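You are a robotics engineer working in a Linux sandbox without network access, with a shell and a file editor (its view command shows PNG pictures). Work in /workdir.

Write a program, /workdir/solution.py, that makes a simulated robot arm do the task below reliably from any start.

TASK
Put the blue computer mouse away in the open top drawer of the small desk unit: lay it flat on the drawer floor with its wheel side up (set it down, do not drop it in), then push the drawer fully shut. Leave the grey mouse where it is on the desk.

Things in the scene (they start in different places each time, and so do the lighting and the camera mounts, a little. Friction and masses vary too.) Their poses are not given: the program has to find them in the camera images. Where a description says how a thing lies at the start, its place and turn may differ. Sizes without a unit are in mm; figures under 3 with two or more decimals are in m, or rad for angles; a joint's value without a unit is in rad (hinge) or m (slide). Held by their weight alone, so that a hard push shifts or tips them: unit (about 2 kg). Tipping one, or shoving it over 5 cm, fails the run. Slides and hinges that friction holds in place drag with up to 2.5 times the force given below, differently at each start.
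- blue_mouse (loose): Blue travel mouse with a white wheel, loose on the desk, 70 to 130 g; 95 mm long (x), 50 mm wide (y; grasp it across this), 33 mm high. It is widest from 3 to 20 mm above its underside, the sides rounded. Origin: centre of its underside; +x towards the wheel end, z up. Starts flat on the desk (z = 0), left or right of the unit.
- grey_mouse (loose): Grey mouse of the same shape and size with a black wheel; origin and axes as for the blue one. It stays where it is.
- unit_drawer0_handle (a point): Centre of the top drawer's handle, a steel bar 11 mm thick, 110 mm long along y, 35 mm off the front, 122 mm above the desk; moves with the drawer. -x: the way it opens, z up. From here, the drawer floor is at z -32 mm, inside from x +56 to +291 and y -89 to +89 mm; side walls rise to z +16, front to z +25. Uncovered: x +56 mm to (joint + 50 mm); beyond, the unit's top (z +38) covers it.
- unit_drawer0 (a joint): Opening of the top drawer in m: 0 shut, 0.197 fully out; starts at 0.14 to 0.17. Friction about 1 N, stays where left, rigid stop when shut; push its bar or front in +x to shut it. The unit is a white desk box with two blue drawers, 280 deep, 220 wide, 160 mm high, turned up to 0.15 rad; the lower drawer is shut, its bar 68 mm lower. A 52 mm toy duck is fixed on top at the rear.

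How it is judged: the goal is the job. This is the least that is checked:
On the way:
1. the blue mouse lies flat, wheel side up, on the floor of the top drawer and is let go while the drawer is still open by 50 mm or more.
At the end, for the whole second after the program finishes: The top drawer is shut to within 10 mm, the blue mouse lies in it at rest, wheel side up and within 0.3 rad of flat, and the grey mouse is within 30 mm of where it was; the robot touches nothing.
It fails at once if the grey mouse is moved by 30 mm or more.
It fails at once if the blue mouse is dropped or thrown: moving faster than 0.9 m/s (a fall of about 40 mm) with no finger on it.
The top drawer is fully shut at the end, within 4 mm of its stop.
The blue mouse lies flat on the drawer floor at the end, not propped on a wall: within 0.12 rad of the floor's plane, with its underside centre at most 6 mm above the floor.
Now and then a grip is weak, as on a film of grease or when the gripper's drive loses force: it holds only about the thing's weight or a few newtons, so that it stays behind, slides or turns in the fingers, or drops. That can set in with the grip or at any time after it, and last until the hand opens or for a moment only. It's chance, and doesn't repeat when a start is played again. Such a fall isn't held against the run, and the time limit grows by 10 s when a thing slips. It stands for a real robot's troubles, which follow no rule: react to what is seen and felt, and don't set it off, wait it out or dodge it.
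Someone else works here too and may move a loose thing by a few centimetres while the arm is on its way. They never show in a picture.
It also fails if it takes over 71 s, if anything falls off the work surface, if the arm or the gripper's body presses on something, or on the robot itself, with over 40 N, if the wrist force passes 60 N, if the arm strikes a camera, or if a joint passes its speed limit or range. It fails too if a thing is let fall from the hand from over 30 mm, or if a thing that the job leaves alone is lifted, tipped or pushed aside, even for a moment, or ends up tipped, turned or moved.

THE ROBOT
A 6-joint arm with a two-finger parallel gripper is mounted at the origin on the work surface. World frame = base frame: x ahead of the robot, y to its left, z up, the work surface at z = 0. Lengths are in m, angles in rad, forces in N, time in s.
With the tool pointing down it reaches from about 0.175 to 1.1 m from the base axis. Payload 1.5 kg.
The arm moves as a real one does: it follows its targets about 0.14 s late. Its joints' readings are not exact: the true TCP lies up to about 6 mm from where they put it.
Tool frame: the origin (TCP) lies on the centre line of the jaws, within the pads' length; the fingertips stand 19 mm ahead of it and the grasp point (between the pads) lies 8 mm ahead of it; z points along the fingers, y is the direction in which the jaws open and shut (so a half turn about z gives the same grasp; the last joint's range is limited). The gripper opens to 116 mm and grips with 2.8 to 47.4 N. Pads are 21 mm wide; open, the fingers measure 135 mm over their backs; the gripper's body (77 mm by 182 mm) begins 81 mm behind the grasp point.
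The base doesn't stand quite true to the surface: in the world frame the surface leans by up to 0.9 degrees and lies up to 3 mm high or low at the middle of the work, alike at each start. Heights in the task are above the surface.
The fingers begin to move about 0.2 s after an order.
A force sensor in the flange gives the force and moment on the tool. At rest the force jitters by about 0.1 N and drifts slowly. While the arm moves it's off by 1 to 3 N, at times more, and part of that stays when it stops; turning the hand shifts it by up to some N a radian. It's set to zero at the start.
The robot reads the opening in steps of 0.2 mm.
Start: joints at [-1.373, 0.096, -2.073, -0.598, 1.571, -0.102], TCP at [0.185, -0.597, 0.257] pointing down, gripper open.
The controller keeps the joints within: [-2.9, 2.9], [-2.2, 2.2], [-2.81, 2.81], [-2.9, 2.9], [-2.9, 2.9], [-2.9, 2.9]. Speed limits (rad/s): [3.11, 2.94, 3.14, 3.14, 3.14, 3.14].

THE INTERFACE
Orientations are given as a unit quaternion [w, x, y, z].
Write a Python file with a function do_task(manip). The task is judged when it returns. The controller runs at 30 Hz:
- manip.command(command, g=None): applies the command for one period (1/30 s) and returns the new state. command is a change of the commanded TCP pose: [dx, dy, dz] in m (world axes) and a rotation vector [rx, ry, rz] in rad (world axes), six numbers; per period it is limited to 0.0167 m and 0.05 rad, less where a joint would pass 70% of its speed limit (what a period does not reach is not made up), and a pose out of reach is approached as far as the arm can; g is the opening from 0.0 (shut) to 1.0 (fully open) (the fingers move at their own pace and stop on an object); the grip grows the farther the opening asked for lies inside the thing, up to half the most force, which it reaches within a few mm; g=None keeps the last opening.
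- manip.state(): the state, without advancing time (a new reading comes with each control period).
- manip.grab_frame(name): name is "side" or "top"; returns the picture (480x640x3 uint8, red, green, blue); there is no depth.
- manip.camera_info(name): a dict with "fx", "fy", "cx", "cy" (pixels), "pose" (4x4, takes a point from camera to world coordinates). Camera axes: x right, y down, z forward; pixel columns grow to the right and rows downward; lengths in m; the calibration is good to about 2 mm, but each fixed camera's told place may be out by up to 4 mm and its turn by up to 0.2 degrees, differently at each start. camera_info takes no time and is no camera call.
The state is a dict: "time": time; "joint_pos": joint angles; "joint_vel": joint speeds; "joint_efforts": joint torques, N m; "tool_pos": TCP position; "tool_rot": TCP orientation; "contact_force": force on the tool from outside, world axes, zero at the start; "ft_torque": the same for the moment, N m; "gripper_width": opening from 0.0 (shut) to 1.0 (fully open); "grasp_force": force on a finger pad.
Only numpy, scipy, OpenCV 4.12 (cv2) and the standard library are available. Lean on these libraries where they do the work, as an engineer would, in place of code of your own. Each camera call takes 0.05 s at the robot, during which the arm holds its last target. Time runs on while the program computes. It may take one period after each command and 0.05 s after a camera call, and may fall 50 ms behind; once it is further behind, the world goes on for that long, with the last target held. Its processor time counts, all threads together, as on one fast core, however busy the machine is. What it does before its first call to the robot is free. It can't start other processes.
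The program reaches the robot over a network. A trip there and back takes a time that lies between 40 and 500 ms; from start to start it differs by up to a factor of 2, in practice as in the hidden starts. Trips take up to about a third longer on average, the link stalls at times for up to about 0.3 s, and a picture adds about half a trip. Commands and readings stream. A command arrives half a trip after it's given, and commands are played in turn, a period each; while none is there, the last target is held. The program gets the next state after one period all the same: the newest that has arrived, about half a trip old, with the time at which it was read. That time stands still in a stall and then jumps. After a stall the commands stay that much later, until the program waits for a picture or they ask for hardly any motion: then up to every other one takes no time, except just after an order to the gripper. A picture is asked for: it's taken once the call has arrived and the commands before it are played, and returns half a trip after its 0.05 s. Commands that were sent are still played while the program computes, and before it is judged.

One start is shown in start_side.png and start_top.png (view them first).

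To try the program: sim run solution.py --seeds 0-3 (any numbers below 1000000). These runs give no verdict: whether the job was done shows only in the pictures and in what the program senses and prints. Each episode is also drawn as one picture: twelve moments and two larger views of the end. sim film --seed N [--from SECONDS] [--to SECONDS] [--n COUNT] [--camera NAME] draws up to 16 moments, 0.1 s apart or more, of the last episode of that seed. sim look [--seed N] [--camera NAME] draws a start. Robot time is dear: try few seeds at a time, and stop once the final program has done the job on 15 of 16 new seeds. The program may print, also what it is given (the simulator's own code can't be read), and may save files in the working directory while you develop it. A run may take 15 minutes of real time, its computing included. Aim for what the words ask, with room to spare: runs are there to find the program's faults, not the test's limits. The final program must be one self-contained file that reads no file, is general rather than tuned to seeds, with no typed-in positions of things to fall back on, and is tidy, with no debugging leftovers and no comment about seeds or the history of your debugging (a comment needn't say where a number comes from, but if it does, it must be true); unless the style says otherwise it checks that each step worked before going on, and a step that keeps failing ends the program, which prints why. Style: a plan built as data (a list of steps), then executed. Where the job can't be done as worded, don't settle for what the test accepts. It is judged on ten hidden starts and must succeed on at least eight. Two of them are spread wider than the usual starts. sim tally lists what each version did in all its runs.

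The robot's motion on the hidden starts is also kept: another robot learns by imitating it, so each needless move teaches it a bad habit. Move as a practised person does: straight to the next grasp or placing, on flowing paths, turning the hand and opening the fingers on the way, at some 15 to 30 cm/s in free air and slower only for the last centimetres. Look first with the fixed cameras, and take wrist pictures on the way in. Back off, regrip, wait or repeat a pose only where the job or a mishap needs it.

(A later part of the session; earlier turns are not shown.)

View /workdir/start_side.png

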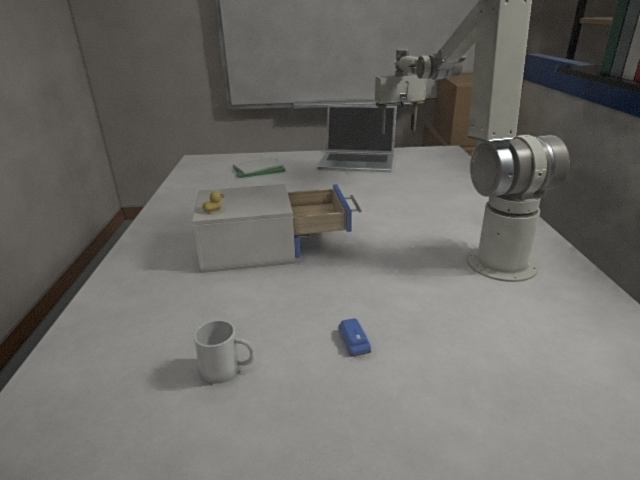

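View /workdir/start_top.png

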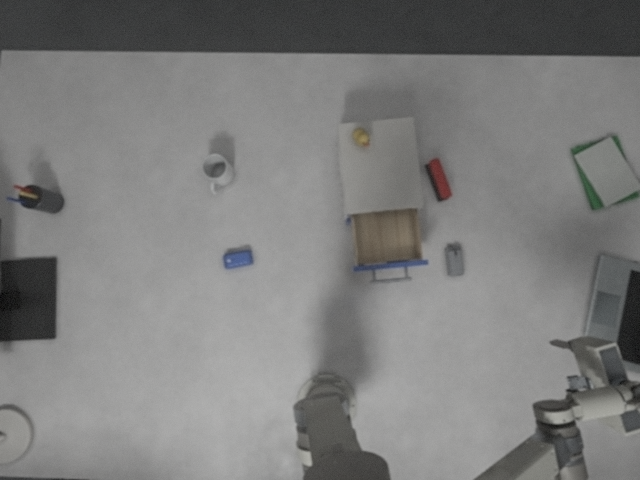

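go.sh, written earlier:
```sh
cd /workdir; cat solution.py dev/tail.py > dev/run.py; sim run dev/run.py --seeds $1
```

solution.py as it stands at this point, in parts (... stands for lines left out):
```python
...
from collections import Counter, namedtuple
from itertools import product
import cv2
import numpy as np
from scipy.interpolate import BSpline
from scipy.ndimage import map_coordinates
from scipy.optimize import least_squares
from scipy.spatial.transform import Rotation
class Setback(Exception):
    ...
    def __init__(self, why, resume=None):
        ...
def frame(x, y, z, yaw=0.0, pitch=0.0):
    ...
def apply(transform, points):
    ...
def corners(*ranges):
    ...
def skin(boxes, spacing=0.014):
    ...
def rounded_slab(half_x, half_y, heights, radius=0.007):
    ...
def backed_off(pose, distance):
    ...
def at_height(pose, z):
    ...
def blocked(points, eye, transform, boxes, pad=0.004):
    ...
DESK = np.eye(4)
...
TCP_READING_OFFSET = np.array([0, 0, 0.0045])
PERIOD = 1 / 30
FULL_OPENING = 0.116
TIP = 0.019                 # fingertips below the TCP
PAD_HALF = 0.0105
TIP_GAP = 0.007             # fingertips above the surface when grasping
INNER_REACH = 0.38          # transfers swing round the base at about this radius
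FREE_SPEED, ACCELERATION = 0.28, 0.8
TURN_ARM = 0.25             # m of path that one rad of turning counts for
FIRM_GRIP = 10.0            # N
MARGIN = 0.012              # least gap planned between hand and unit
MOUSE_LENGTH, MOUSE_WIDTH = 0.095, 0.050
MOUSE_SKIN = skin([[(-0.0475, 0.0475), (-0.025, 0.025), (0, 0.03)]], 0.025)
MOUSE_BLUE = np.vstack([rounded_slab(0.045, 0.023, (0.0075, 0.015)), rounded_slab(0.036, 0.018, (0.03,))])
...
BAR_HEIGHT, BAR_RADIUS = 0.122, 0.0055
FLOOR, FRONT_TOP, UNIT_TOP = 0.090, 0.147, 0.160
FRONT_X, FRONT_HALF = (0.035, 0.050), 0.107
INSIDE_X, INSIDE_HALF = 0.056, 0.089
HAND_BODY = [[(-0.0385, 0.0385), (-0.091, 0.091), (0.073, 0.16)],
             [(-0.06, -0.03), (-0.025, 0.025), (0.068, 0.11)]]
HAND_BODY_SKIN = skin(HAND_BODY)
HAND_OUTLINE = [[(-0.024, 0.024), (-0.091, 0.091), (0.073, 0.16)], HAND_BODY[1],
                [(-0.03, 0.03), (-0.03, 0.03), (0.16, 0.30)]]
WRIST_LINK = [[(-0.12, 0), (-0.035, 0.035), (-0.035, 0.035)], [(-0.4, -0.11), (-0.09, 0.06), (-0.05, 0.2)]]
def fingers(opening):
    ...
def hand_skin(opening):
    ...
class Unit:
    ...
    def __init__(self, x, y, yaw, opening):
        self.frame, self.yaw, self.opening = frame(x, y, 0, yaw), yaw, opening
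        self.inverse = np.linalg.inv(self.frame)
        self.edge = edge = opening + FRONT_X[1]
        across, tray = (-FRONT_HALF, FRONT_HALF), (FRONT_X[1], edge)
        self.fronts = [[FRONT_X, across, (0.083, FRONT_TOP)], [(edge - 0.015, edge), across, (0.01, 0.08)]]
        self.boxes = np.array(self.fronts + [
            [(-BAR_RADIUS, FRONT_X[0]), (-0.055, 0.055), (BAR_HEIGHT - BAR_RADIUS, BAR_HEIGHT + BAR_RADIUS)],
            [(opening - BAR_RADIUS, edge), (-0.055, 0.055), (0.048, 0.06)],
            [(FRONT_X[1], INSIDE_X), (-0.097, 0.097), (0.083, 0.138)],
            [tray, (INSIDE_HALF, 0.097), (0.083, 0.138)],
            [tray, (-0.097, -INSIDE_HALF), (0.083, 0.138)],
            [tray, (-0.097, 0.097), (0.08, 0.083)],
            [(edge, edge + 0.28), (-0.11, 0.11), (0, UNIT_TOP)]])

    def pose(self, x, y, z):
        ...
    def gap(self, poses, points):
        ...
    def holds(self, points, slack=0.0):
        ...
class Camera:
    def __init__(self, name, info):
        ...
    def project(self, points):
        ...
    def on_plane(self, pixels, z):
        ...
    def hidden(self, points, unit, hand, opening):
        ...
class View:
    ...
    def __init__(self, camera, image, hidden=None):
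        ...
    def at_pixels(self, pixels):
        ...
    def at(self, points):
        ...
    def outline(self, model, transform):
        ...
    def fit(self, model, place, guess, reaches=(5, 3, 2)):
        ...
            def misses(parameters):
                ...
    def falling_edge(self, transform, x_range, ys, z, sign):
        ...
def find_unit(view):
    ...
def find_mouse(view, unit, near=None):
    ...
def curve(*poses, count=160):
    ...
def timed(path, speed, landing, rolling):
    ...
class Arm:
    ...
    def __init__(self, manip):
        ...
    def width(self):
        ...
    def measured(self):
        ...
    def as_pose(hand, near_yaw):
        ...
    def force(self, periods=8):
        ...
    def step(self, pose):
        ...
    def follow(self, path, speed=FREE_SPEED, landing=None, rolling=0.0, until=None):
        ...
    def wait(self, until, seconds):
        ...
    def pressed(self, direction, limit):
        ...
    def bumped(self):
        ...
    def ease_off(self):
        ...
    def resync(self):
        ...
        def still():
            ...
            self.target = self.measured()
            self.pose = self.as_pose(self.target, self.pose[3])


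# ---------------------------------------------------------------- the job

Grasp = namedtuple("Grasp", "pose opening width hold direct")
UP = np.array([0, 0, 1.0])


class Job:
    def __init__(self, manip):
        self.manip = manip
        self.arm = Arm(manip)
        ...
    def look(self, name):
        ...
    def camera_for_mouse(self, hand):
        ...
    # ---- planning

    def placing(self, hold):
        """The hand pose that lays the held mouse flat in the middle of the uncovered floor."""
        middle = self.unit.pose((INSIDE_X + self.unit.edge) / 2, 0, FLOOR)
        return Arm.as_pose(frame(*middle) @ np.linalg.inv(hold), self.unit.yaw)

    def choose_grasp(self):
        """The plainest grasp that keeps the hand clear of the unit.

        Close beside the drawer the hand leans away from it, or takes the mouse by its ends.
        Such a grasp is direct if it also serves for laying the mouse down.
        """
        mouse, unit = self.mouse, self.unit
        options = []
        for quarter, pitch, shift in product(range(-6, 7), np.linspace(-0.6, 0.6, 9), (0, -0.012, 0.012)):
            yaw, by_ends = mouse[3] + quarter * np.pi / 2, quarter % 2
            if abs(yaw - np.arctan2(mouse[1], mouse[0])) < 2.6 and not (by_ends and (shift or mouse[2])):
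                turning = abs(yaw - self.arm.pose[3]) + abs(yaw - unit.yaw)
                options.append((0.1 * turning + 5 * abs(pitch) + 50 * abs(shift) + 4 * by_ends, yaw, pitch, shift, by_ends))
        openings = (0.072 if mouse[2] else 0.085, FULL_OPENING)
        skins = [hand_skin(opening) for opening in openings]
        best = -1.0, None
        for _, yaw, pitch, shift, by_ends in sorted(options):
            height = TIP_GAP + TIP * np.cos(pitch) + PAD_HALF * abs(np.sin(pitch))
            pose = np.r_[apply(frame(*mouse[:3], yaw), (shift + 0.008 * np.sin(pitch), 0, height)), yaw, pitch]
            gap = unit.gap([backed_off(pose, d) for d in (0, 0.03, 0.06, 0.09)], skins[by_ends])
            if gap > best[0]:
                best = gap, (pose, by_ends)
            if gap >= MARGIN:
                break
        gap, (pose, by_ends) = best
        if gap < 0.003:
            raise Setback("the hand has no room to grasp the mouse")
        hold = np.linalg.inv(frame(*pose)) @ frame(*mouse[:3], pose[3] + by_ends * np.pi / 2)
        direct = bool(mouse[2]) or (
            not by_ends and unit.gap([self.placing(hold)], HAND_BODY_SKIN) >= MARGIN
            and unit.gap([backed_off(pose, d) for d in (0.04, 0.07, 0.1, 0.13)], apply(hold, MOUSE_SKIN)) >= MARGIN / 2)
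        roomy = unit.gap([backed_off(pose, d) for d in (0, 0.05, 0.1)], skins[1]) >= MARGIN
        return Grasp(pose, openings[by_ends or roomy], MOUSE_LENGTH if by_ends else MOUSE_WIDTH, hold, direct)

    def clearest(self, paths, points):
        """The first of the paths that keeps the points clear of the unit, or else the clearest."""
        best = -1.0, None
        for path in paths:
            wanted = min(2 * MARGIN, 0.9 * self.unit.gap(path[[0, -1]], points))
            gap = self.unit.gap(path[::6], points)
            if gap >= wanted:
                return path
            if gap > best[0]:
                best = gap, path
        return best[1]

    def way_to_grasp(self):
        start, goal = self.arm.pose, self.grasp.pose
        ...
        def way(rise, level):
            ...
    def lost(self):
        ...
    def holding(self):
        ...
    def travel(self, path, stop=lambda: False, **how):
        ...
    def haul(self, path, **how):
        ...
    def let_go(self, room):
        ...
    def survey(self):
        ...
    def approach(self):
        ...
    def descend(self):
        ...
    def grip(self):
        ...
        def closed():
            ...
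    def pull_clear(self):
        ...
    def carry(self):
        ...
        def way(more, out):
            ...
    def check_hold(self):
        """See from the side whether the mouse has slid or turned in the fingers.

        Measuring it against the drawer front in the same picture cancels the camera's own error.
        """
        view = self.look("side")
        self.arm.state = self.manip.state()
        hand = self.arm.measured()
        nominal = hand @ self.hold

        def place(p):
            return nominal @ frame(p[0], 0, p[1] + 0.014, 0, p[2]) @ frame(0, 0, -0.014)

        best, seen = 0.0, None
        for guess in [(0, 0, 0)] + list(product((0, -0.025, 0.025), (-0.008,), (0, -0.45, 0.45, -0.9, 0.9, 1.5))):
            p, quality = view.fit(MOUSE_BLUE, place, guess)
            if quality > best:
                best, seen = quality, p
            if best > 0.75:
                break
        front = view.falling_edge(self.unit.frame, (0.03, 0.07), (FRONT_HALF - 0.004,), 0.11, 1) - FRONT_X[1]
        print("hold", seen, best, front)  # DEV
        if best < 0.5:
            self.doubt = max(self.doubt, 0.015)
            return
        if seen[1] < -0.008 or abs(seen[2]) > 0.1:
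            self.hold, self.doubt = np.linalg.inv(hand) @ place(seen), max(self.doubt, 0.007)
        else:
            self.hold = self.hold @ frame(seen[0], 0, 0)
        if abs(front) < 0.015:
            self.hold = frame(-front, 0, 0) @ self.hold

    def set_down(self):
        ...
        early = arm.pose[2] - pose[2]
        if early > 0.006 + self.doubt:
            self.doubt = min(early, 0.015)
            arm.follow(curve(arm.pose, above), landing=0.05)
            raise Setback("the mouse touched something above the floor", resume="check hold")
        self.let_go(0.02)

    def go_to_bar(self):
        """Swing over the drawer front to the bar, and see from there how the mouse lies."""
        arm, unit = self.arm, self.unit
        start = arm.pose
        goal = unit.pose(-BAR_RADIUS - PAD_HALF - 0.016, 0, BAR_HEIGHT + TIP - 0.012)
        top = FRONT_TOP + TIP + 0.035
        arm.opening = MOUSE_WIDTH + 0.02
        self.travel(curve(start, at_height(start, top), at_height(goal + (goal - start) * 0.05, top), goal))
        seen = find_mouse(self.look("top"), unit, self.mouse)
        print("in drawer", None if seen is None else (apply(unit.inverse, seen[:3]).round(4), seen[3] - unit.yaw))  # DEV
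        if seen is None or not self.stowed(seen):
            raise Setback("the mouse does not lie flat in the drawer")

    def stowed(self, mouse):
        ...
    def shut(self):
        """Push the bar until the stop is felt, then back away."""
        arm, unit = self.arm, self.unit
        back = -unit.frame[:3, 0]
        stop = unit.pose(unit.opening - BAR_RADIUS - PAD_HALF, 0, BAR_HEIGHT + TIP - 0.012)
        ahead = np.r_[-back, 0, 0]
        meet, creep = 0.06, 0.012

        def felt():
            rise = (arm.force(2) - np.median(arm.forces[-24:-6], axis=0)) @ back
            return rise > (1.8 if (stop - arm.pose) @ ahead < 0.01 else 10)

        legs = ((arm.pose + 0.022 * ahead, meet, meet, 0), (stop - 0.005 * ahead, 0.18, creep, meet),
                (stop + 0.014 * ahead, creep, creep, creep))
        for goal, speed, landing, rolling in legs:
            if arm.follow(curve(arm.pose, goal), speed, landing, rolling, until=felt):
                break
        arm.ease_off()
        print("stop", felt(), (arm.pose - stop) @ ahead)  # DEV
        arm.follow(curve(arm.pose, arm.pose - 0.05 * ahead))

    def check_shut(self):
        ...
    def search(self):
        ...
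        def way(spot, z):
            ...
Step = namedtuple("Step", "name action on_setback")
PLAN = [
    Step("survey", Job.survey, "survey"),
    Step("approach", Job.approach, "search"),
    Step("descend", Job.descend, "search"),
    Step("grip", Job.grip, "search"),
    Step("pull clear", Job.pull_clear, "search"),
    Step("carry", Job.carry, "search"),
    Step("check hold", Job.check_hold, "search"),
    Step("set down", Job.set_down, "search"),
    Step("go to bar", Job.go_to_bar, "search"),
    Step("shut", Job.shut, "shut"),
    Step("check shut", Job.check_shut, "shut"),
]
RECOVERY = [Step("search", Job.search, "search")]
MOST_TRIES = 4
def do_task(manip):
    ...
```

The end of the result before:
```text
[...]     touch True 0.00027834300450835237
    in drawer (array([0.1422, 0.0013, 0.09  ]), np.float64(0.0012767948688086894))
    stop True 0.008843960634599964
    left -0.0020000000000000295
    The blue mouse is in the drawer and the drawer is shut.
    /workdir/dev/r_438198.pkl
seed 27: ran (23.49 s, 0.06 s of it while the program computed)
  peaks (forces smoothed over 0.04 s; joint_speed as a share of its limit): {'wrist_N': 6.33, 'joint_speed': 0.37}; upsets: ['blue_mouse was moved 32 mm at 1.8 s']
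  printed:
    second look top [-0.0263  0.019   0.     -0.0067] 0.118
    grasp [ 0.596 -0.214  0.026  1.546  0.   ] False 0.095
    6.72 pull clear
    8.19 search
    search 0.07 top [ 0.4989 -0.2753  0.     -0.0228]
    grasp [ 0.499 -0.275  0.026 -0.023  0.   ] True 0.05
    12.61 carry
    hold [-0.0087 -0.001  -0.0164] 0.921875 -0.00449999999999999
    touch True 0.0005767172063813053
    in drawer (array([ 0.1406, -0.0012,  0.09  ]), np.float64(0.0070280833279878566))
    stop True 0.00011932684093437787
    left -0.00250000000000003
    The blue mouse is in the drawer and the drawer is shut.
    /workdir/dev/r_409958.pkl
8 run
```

```bash
cd /workdir/dev; cat > t6.py <<'E'
import sys;sys.path.insert(0,'/workdir')
from solution import *
import pickle,glob
np.set_printoptions(precision=4,suppress=True,linewidth=200)
H={'432151':(-.009,.0023),'431715':(-.0016,-.0085),'405645':(-.003,.0008),'422873':(-.0006,.0003),'422776':(-.0019,-.0085),'407978':(-.0105,-.0054),'438198':(-.0014,-.0028),'409958':(-.0087,-.001),
'415876':(.002,-.0061),'400864':(0,.001),'410543':(-.0037,0),'406150':(-.006,-.0046),'404519':(-.0115,0),'414102':(.0024,-.0032),'430689':(.004,.0022)}
for f,h in H.items():
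    d=pickle.load(open('r_%s.pkl'%f,'rb'));C={n:Camera(n,d['info'][n]) for n in d['info']}
    u=find_unit(View(C['top'],d['fr'][0][1]))
    v=View(C['side'],d['fr'][-3][1]);m=find_mouse(View(C['top'],d['fr'][-2][1]),u)
    F=u.frame@frame(.0425,FRONT_HALF,0,0,np.pi/2)
    z=-v.falling_edge(F,(-.105,-.06),(0,),0,1)
    x=v.falling_edge(u.frame,(.03,.07),(.103,),.11,1)-.05
    print(f,np.array(h),'front x %.4f z %.4f'%(x,z),'dz-z %.4f'%(h[1]-z),'placed',apply(u.inverse,m[:3])[:2]-((INSIDE_X+u.edge)/2,0))
E
python3 t6.py
```

```text
432151 [-0.009   0.0023] front x 0.0045 z 0.0845 dz-z -0.0822 placed [ 0.0072 -0.0028]
431715 [-0.0016 -0.0085] front x -0.0055 z 0.0810 dz-z -0.0895 placed [0.0034 0.0056]
405645 [-0.003   0.0008] front x 0.0015 z 0.0825 dz-z -0.0817 placed [ 0.0021 -0.0003]
422873 [-0.0006  0.0003] front x 0.0020 z 0.0825 dz-z -0.0822 placed [ 0.0041 -0.0033]
422776 [-0.0019 -0.0085] front x 0.0055 z 0.0915 dz-z -0.1000 placed [0.005  0.0067]
407978 [-0.0105 -0.0054] front x 0.0030 z 0.0845 dz-z -0.0899 placed [0.0033 0.0013]
438198 [-0.0014 -0.0028] front x 0.0085 z 0.0845 dz-z -0.0873 placed [0.0077 0.0013]
409958 [-0.0087 -0.001 ] front x -0.0045 z 0.0785 dz-z -0.0795 placed [ 0.0038 -0.0012]
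415876 [ 0.002  -0.0061] front x -0.0035 z 0.0820 dz-z -0.0881 placed [0.0025 0.0032]
400864 [0.    0.001] front x 0.0050 z 0.0860 dz-z -0.0850 placed [0.0028 0.009 ]
410543 [-0.0037  0.    ] front x 0.0010 z 0.0790 dz-z -0.0790 placed [-0.0004  0.0027]
406150 [-0.006  -0.0046] front x -0.0020 z 0.0825 dz-z -0.0871 placed [0.0018 0.0019]
404519 [-0.0115  0.    ] front x -0.0050 z 0.0845 dz-z -0.0845 placed [0.0085 0.0056]
414102 [ 0.0024 -0.0032] front x -0.0015 z 0.0810 dz-z -0.0842 placed [ 0.0008 -0.0031]
430689 [0.004  0.0022] front x -0.0025 z 0.0850 dz-z -0.0828 placed [ 0.0044 -0.001 ]
```

```bash
cd /workdir/dev; python3 - <<'E'
import pickle,numpy as np
np.set_printoptions(precision=1,suppress=True,linewidth=250)
for f in('422776','414102','407978','405645'):
    L=pickle.load(open('r_%s.pkl'%f,'rb'))['log'][-62:-8]
    print(f,'x',(L[::2,1]-L[:,1].max())*1000,'\n fx',L[::2,4],'\n fz',L[::2,6])
E
```

```text
422776 x [-19.7 -18.3 -17.1 -16.1 -15.3 -14.4 -13.6 -12.7 -11.9 -11.1 -10.3  -9.5  -9.   -9.   -9.   -6.7  -6.6  -6.6  -6.3  -5.8  -5.   -4.2  -3.3  -2.5  -1.6  -1.   -0.4] 
 fx [-1.4 -1.4 -1.5 -1.5 -1.4 -1.5 -1.6 -1.5 -1.6 -1.2 -1.4 -1.3 -1.6 -1.6 -1.6 -1.1 -1.6 -1.5 -1.5 -2.  -1.5 -1.8 -1.5 -1.5 -1.7 -3.6 -3.6] 
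 fz [-1.9 -1.8 -2.1 -2.2 -2.1 -1.6 -1.7 -1.7 -1.7 -1.2 -1.5 -1.4 -1.5 -1.5 -1.5 -1.5 -1.1 -1.2 -0.7 -0.8 -1.3 -1.1 -0.6 -0.9  0.1  1.2  1.8]
414102 x [-36.  -29.2 -24.  -20.9 -18.7 -17.  -15.7 -14.6 -13.7 -12.9 -12.  -11.1 -10.4  -9.4  -8.7  -7.9  -7.   -6.2  -5.4  -4.8  -3.9  -3.1  -2.6  -1.9  -1.   -0.2  -0. ] 
 fx [-2.6 -1.5 -2.5 -2.2 -2.1 -2.5 -2.7 -3.  -2.8 -2.4 -2.7 -2.6 -2.7 -2.9 -2.8 -3.  -2.8 -2.7 -2.7 -2.7 -2.3 -2.7 -4.7 -4.3 -4.2 -4.1 -3.2] 
 fz [-1.  -1.  -0.8 -1.3 -1.3 -1.5 -1.3 -1.6 -1.7 -1.4 -1.5 -1.5 -1.2 -1.5 -1.4 -1.1 -1.3 -0.9 -1.1 -1.5 -1.6 -0.9  0.5  0.1  0.  -0.6 -0.9]
407978 x [-40.  -31.9 -26.1 -22.1 -19.7 -17.4 -15.9 -14.7 -13.8 -12.9 -12.1 -11.2 -10.4  -9.5  -8.7  -7.9  -7.1  -6.3  -5.5  -4.8  -4.   -3.2  -2.5  -1.8  -1.   -0.2  -0. ] 
 fx [-1.6 -2.  -2.3 -2.2 -2.6 -2.3 -2.1 -2.2 -2.5 -2.1 -2.  -2.8 -2.6 -2.3 -2.6 -2.6 -2.6 -2.4 -2.3 -2.6 -2.8 -2.2 -4.9 -4.6 -4.8 -4.5 -3.5] 
 fz [-2.1 -1.5 -1.1 -1.4 -1.5 -1.4 -1.6 -1.6 -1.7 -1.4 -1.1 -1.3 -1.3 -1.4 -1.4 -1.1 -1.3 -1.4 -0.9 -1.1 -1.2 -1.   0.8  1.2  1.1  1.1 -0. ]
405645 x [-71.9 -60.2 -48.7 -38.3 -30.  -24.  -19.8 -16.9 -14.8 -13.2 -11.9 -11.  -10.1  -9.2  -8.3  -7.5  -6.6  -5.8  -5.   -4.2  -3.4  -2.6  -1.8  -1.2  -0.4  -0.   -0. ] 
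 fx [-1.8 -2.  -0.7 -1.1 -0.8 -0.6 -1.1 -0.9 -1.1 -0.7 -1.  -1.3 -0.9 -1.1 -0.9 -1.  -1.  -1.1 -1.2 -0.8 -1.3 -1.4 -2.9 -3.3 -3.1 -1.6 -1.8] 
 fz [-1.1 -0.8 -1.3 -1.9 -1.5 -2.1 -1.9 -1.2 -1.9 -1.6 -2.  -1.8 -1.7 -1.8 -1.9 -1.8 -1.4 -1.2 -1.7 -1.4 -1.2 -1.5 -1.   0.3 -0.  -1.  -1.1]
```

```bash
cd /workdir; python3 - <<'E'
s=open('solution.py').read()
def rep(a,b):
    global s
    assert s.count(a)==1,a
    s=s.replace(a,b)
def between(a,b,new):
    global s
    i=s.index(a);j=s.index(b,i);s=s[:i]+new+s[j:]
between("    def choose_grasp","    def clearest",'''    def choose_grasp(self):
        """The plainest grasp that keeps the hand clear of the unit.

        Close beside the drawer the hand stands off centre, leans away, or takes the mouse by its
        ends. A grasp is direct if it also serves for laying the mouse down.
        """
        mouse, unit = self.mouse, self.unit
        in_drawer = mouse[2] > 0
        options = []
        for quarter, pitch, (along, aside, cost) in product(range(-6, 7), np.linspace(-0.6, 0.6, 9), GRASP_SHIFTS):
            yaw, by_ends = mouse[3] + quarter * np.pi / 2, quarter % 2
            if abs(yaw - np.arctan2(mouse[1], mouse[0])) < 2.6 and not (by_ends and (cost or in_drawer)):
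                turning = abs(yaw - self.arm.pose[3]) + abs(yaw - unit.yaw)
                options.append((cost + 0.1 * turning + 5 * abs(pitch) + 4 * by_ends, yaw, pitch, along, aside, by_ends))
        narrow = MOUSE_WIDTH + (0.022 if in_drawer else 0.035)
        skins = {opening: hand_skin(opening) for opening in (narrow, FULL_OPENING)}

        def gap_at(pose, opening):
            return unit.gap([backed_off(pose, d) for d in (0, 0.045, 0.09)], skins[opening])

        best = -1.0, None
        for _, yaw, pitch, along, aside, by_ends in sorted(options):
            height = TIP_GAP + TIP * np.cos(pitch) + PAD_HALF * abs(np.sin(pitch))
            pose = np.r_[apply(frame(*mouse[:3], yaw), (along + 0.008 * np.sin(pitch), aside, height)), yaw, pitch]
            opening = FULL_OPENING if by_ends or aside else narrow
            gap = gap_at(pose, opening)
            if gap > best[0]:
                best = gap, (pose, opening, by_ends)
            if gap >= MARGIN:
                break
        gap, (pose, opening, by_ends) = best
        if gap < 0.003:
            raise Setback("the hand has no room to grasp the mouse")
        if gap_at(pose, FULL_OPENING) >= MARGIN:
            opening = FULL_OPENING
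        hold = np.linalg.inv(frame(*pose)) @ frame(*mouse[:3], pose[3] + by_ends * np.pi / 2)
        hold[1, 3] = 0          # the closing jaws centre the mouse
        lift = [backed_off(pose, d) for d in (0.04, 0.07, 0.1, 0.13)]
        direct = in_drawer or (not by_ends and unit.gap([self.placing(hold)], HAND_BODY_SKIN) >= MARGIN
                               and unit.gap(lift, apply(hold, MOUSE_SKIN)) >= MARGIN / 2)
        return Grasp(pose, opening, MOUSE_LENGTH if by_ends else MOUSE_WIDTH, hold, direct)

''')
rep('UP = np.array','''# Where the hand may stand off the mouse's centre: along it, aside, and what that counts against it.
GRASP_SHIFTS = [(0, 0, 0), (0.012, 0, 0.6), (-0.012, 0, 0.6), (0, 0.017, 1), (0, -0.017, 1)]
UP = np.array''')
between("        if seen[1] < -0.008","    def go_to_bar",'''        offset = seen[0] - (front if abs(front) < 0.015 else 0)
        if seen[1] < -0.01 or abs(seen[2]) > 0.1:
            self.hold = np.linalg.inv(hand) @ place((offset, seen[1], seen[2]))
            self.doubt = max(self.doubt, 0.007)
        else:
            self.hold = self.hold @ frame(offset if abs(offset) > 0.015 else offset / 2, 0, 0)

    def set_down(self):
        """Lower the mouse until the floor is felt, then open the fingers."""
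        arm, unit = self.arm, self.unit
        goal, middle = self.placing(self.hold), unit.middle[:3]
        for share in np.linspace(1, 0, 6):
            pose = np.r_[goal[:4], goal[4] * share]
            load = apply(frame(*pose) @ self.hold, MOUSE_SKIN)
            pose[:3] += middle - np.r_[load.mean(axis=0)[:2], load[:, 2].min()]
            if abs(pose[4]) < 0.65 and unit.gap([pose], HAND_BODY_SKIN) >= MARGIN:
                break
        near = pose[2] + 0.009 + self.doubt
        above = at_height(pose, max(arm.pose[2], near + 0.03))
        slow, creep = 0.015, 0.008 if self.doubt else 0.004
        legs = (([above, at_height(pose, (above[2] + near) / 2), at_height(pose, near)], (0.15, slow, 0), 4.0),
                ([at_height(pose, pose[2] + 0.0015)], (slow, creep, slow), 2.0),
                ([at_height(pose, pose[2] - 0.009 - self.doubt)], (creep, creep, creep), 1.5))
        self.mouse = np.r_[middle, unit.yaw]
        for poses, speeds, limit in legs:
            touched = arm.pressed(UP, limit)
            stopped = arm.follow(curve(arm.pose, *poses), *speeds, until=lambda: touched() or self.lost())
            if stopped:
                break
        if self.lost():
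            raise Setback("the mouse slipped out of the fingers")
        arm.ease_off()
        early = arm.pose[2] - pose[2]
        print("touch", stopped, early)  # DEV
        if not stopped or early > 0.007 + self.doubt:
            self.doubt = np.clip(early, 0.007, 0.015)
            arm.follow(curve(arm.pose, above), landing=0.05)
            raise Setback("the floor was not felt where it should be", resume="check hold")
        self.let_go(0.02)

''')
rep('''        middle = self.unit.pose((INSIDE_X + self.unit.edge) / 2, 0, FLOOR)
        return Arm.as_pose(frame(*middle)''','''        return Arm.as_pose(frame(*self.unit.middle)''')
rep('''        across, tray =''','''        self.middle = self.pose((INSIDE_X + edge) / 2, 0, FLOOR)
        across, tray =''')
rep('''            rise = (arm.force(2) - np.median(arm.forces[-24:-6], axis=0)) @ back
''','''            # Resistance bends the wrist down as well as back, so both parts of the force count.
            rise = (arm.force(2) - np.median(arm.forces[-24:-6], axis=0)) @ (back + UP / 2)
''')
rep("(1.8 if (stop","(2.0 if (stop")
rep("stop + 0.014 * ahead","stop + 0.016 * ahead")
rep("stop - 0.005 * ahead","stop - 0.004 * ahead")
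rep("meet, creep = 0.06, 0.012","meet, creep = 0.06, 0.01")
rep('print("stop", felt(), ','print("stop", ')
open('solution.py','w').write(s)
E
OMP_NUM_THREADS=1 python3 dev/t4.py | cut -c1-150 | tail -5; sed -i 's/$/ 2>\&1 | grep -vE "drawn|printed|^    [0-9.]+ (survey|approach|descend|grip|set down|check|go to|shut)"/' dev/go.sh; sh dev/go.sh 28-35
cd dev; python3 - <<'E'
import pickle,numpy as np,cv2
o=[]
for f in('422776','414102','405645'):
    F=pickle.load(open('r_%s.pkl'%f,'rb'))['fr'];a,b=F[0][1],F[-1][1]
    o.append(cv2.resize(np.hstack([b[70:250,220:420],cv2.absdiff(a,b)[70:250,220:420].clip(0,60)*4]),None,fx=3,fy=3)[...,::-1])
cv2.imwrite('z.png',np.vstack(o))
E
```

View /workdir/dev/z.png

```text
17 o0.146 [-0.0492 -0.4316] [-0.6324  0.    ] 0.05 True ('top', np.float64(0.122)) gap 0.237 rmin 0.58 [0.08 0.01 0.01 0.01] 
18 o0.168 [-0.0145 -0.378 ] [0.6242 0.    ] 0.05 True ('top', np.float64(0.12)) gap 0.197 rmin 0.54 [0.09 0.01 0.01 0.01] 
19 o0.148 [ 0.1449 -0.3417] [-0.9582  0.    ] 0.05 True ('top', np.float64(0.134)) gap 0.142 rmin 0.52 [0.09 0.01 0.01 0.01] 
157 o0.150 [0.1141 0.1763] [-1.2769 -0.15  ] 0.05 True ('side', np.float64(0.073)) gap 0.022 rmin 0.42 [0.09 0.03 0.06 0.01] 
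174 o0.143 [0.1037 0.1364] [-1.1751 -0.6   ] 0.095 False ('top', np.float64(0.073)) gap 0.014 rmin 0.37 [0.06 0.06 0.03 0.  ] 
seed 28: ran (19.34 s, 0.09 s of it while the program computed)
  peaks (forces smoothed over 0.04 s; joint_speed as a share of its limit): {'wrist_N': 6.29, 'joint_speed': 0.24}
    second look side [ 0.0044 -0.0015  0.      0.0082] 0.072
    grasp [0.418 0.477 0.026 0.141 0.   ] True 0.05
    6.60 carry
    hold [ 0.0028 -0.0069 -0.0259] 0.7142857142857143 0.002500000000000016
    touch True -0.0005648797315873644
    in drawer (array([0.1237, 0.0032, 0.09  ]), np.float64(3.134093263907651))
    stop 0.0062947530192499
    left -0.00250000000000003
    The blue mouse is in the drawer and the drawer is shut.
    /workdir/dev/r_432593.pkl
seed 29: ran (23.52 s, 0.07 s of it while the program computed)
  peaks (forces smoothed over 0.04 s; joint_speed as a share of its limit): {'wrist_N': 6.3, 'joint_speed': 0.22}
    second look side [ 0.0002  0.003   0.     -0.0079] 0.072
    grasp [0.467 0.357 0.026 0.706 0.   ] True 0.05
    6.35 carry
    'carry' failed: the mouse slipped out of the fingers.
    6.88 search
    search 0 side [0.4648 0.3603 0.     0.7001]
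    grasp [0.465 0.36  0.026 0.7   0.   ] True 0.05
    9.78 carry
    hold [-0.0036 -0.0127 -0.0163] 0.6923076923076923 -0.000999999999999987
    touch True -0.0121937676800076
    in drawer (array([0.1275, 0.0021, 0.09  ]), np.float64(3.161725172315269))
    stop 0.00537949616394088
    left -0.004000000000000031
    The blue mouse is in the drawer and the drawer is shut.
    /workdir/dev/r_434855.pkl
seed 30: ran (18.12 s, 0.07 s of it while the program computed)
  peaks (forces smoothed over 0.04 s; joint_speed as a share of its limit): {'wrist_N': 6.34, 'joint_speed': 0.36}
    second look side [ 0.006  -0.0018  0.      0.0057] 0.071
    grasp [ 0.475  0.243  0.026 -0.93   0.   ] True 0.05
    5.76 carry
    hold [-0.0016 -0.0026  0.0723] 0.6133333333333333 0.009500000000000022
    touch True 0.0006262082872150743
    in drawer (array([ 0.1332, -0.0003,  0.09  ]), np.float64(3.1584921613220303))
    stop 0.008215674210928288
    left -0.003500000000000031
    The blue mouse is in the drawer and the drawer is shut.
    /workdir/dev/r_414635.pkl
seed 31: ran (15.57 s, 0.05 s of it while the program computed)
  peaks (forces smoothed over 0.04 s; joint_speed as a share of its limit): {'wrist_N': 6.14, 'joint_speed': 0.22}; upsets: ['blue_mouse was moved 18 mm at 1.3 s']
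    second look top [-0.0003  0.0182  0.      0.0039] 0.113
    grasp [ 0.491 -0.395  0.026 -1.279  0.   ] True 0.05
    3.90 carry
    hold [-0.004   0.0021 -0.0105] 0.8305084745762712 -0.006499999999999992
    touch True 0.00032570799939447836
    in drawer (array([0.1377, 0.0022, 0.09  ]), np.float64(-0.008444293601290244))
    stop -0.0007420650808934092
    left -0.003500000000000031
    The blue mouse is in the drawer and the drawer is shut.
    /workdir/dev/r_410671.pkl
seed 32: ran (21.76 s)
  peaks (forces smoothed over 0.04 s; joint_speed as a share of its limit): {'wrist_N': 5.82, 'joint_speed': 0.24}
    second look side [ 0.002  -0.0093  0.      0.0373] 0.072
    grasp [ 0.443  0.329  0.026 -0.303  0.   ] True 0.05
    6.09 carry
    'carry' failed: the mouse slipped out of the fingers.
    6.66 search
    search 0 side [0.4448 0.326  0.     2.8325]
    grasp [ 0.445  0.326  0.026 -0.309  0.   ] True 0.05
    9.56 carry
    hold [-0.0043 -0.0072  0.0109] 0.90625 0.003500000000000017
    touch True 0.0002405277648330345
    in drawer (array([0.1355, 0.0077, 0.09  ]), np.float64(3.1393229682321104))
    stop 0.005062496745572767
    left -0.0020000000000000295
    The blue mouse is in the drawer and the drawer is shut.
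    /workdir/dev/r_425339.pkl
seed 33: ran (18.77 s, 0.07 s of it while the program computed)
  peaks (forces smoothed over 0.04 s; joint_speed as a share of its limit): {'wrist_N': 5.81, 'joint_speed': 0.39}; upsets: ['blue_mouse was moved 18 mm at 3.5 s']
    second look side [0.0164 0.0015 0.     0.0104] 0.073
    grasp [ 0.428  0.296  0.026 -1.724  0.   ] True 0.05
    6.08 carry
    hold [-0.0094 -0.0094 -0.0078] 0.8571428571428571 -0.0014999999999999875
    touch True 0.000365392107187959
    in drawer (array([0.1319, 0.0014, 0.09  ]), np.float64(3.1516165329847885))
    stop 0.007083483131166747
    left -0.004500000000000032
    The blue mouse is in the drawer and the drawer is shut.
    /workdir/dev/r_430669.pkl
seed 34: ran (16.31 s)
  peaks (forces smoothed over 0.04 s; joint_speed as a share of its limit): {'wrist_N': 6.63, 'joint_speed': 0.21}
    second look top [-0.0003  0.0002  0.     -0.012 ] 0.143
    grasp [ 0.612 -0.291  0.026  0.229  0.   ] True 0.05
    4.88 carry
    hold [-0.0024  0.0015 -0.0621] 0.5441176470588235 1.3877787807814457e-17
    touch True 0.0007676882683256975
    in drawer (array([ 0.1331, -0.0023,  0.09  ]), np.float64(-0.011834626300754283))
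    stop 0.0032061353926825294
    left -0.0005000000000000282
    The blue mouse is in the drawer and the drawer is shut.
    /workdir/dev/r_412322.pkl
seed 35: ran (16.47 s)
  peaks (forces smoothed over 0.04 s; joint_speed as a share of its limit): {'wrist_N': 6.41, 'joint_speed': 0.21}; upsets: ['blue_mouse was moved 22 mm at 1.8 s']
    second look top [ 0.0036 -0.0213  0.      0.0214] 0.141
    grasp [ 0.637 -0.224  0.026 -1.037  0.   ] True 0.05
    4.71 carry
    hold [-0.0003 -0.004   0.0376] 0.8888888888888888 1.3877787807814457e-17
    touch True 0.0010355033925454615
    in drawer (array([0.1281, 0.0019, 0.09  ]), np.float64(-0.026027097338423275))
    stop 0.0038679733481695403
    left -0.00250000000000003
    The blue mouse is in the drawer and the drawer is shut.
    /workdir/dev/r_426780.pkl
8 run
```

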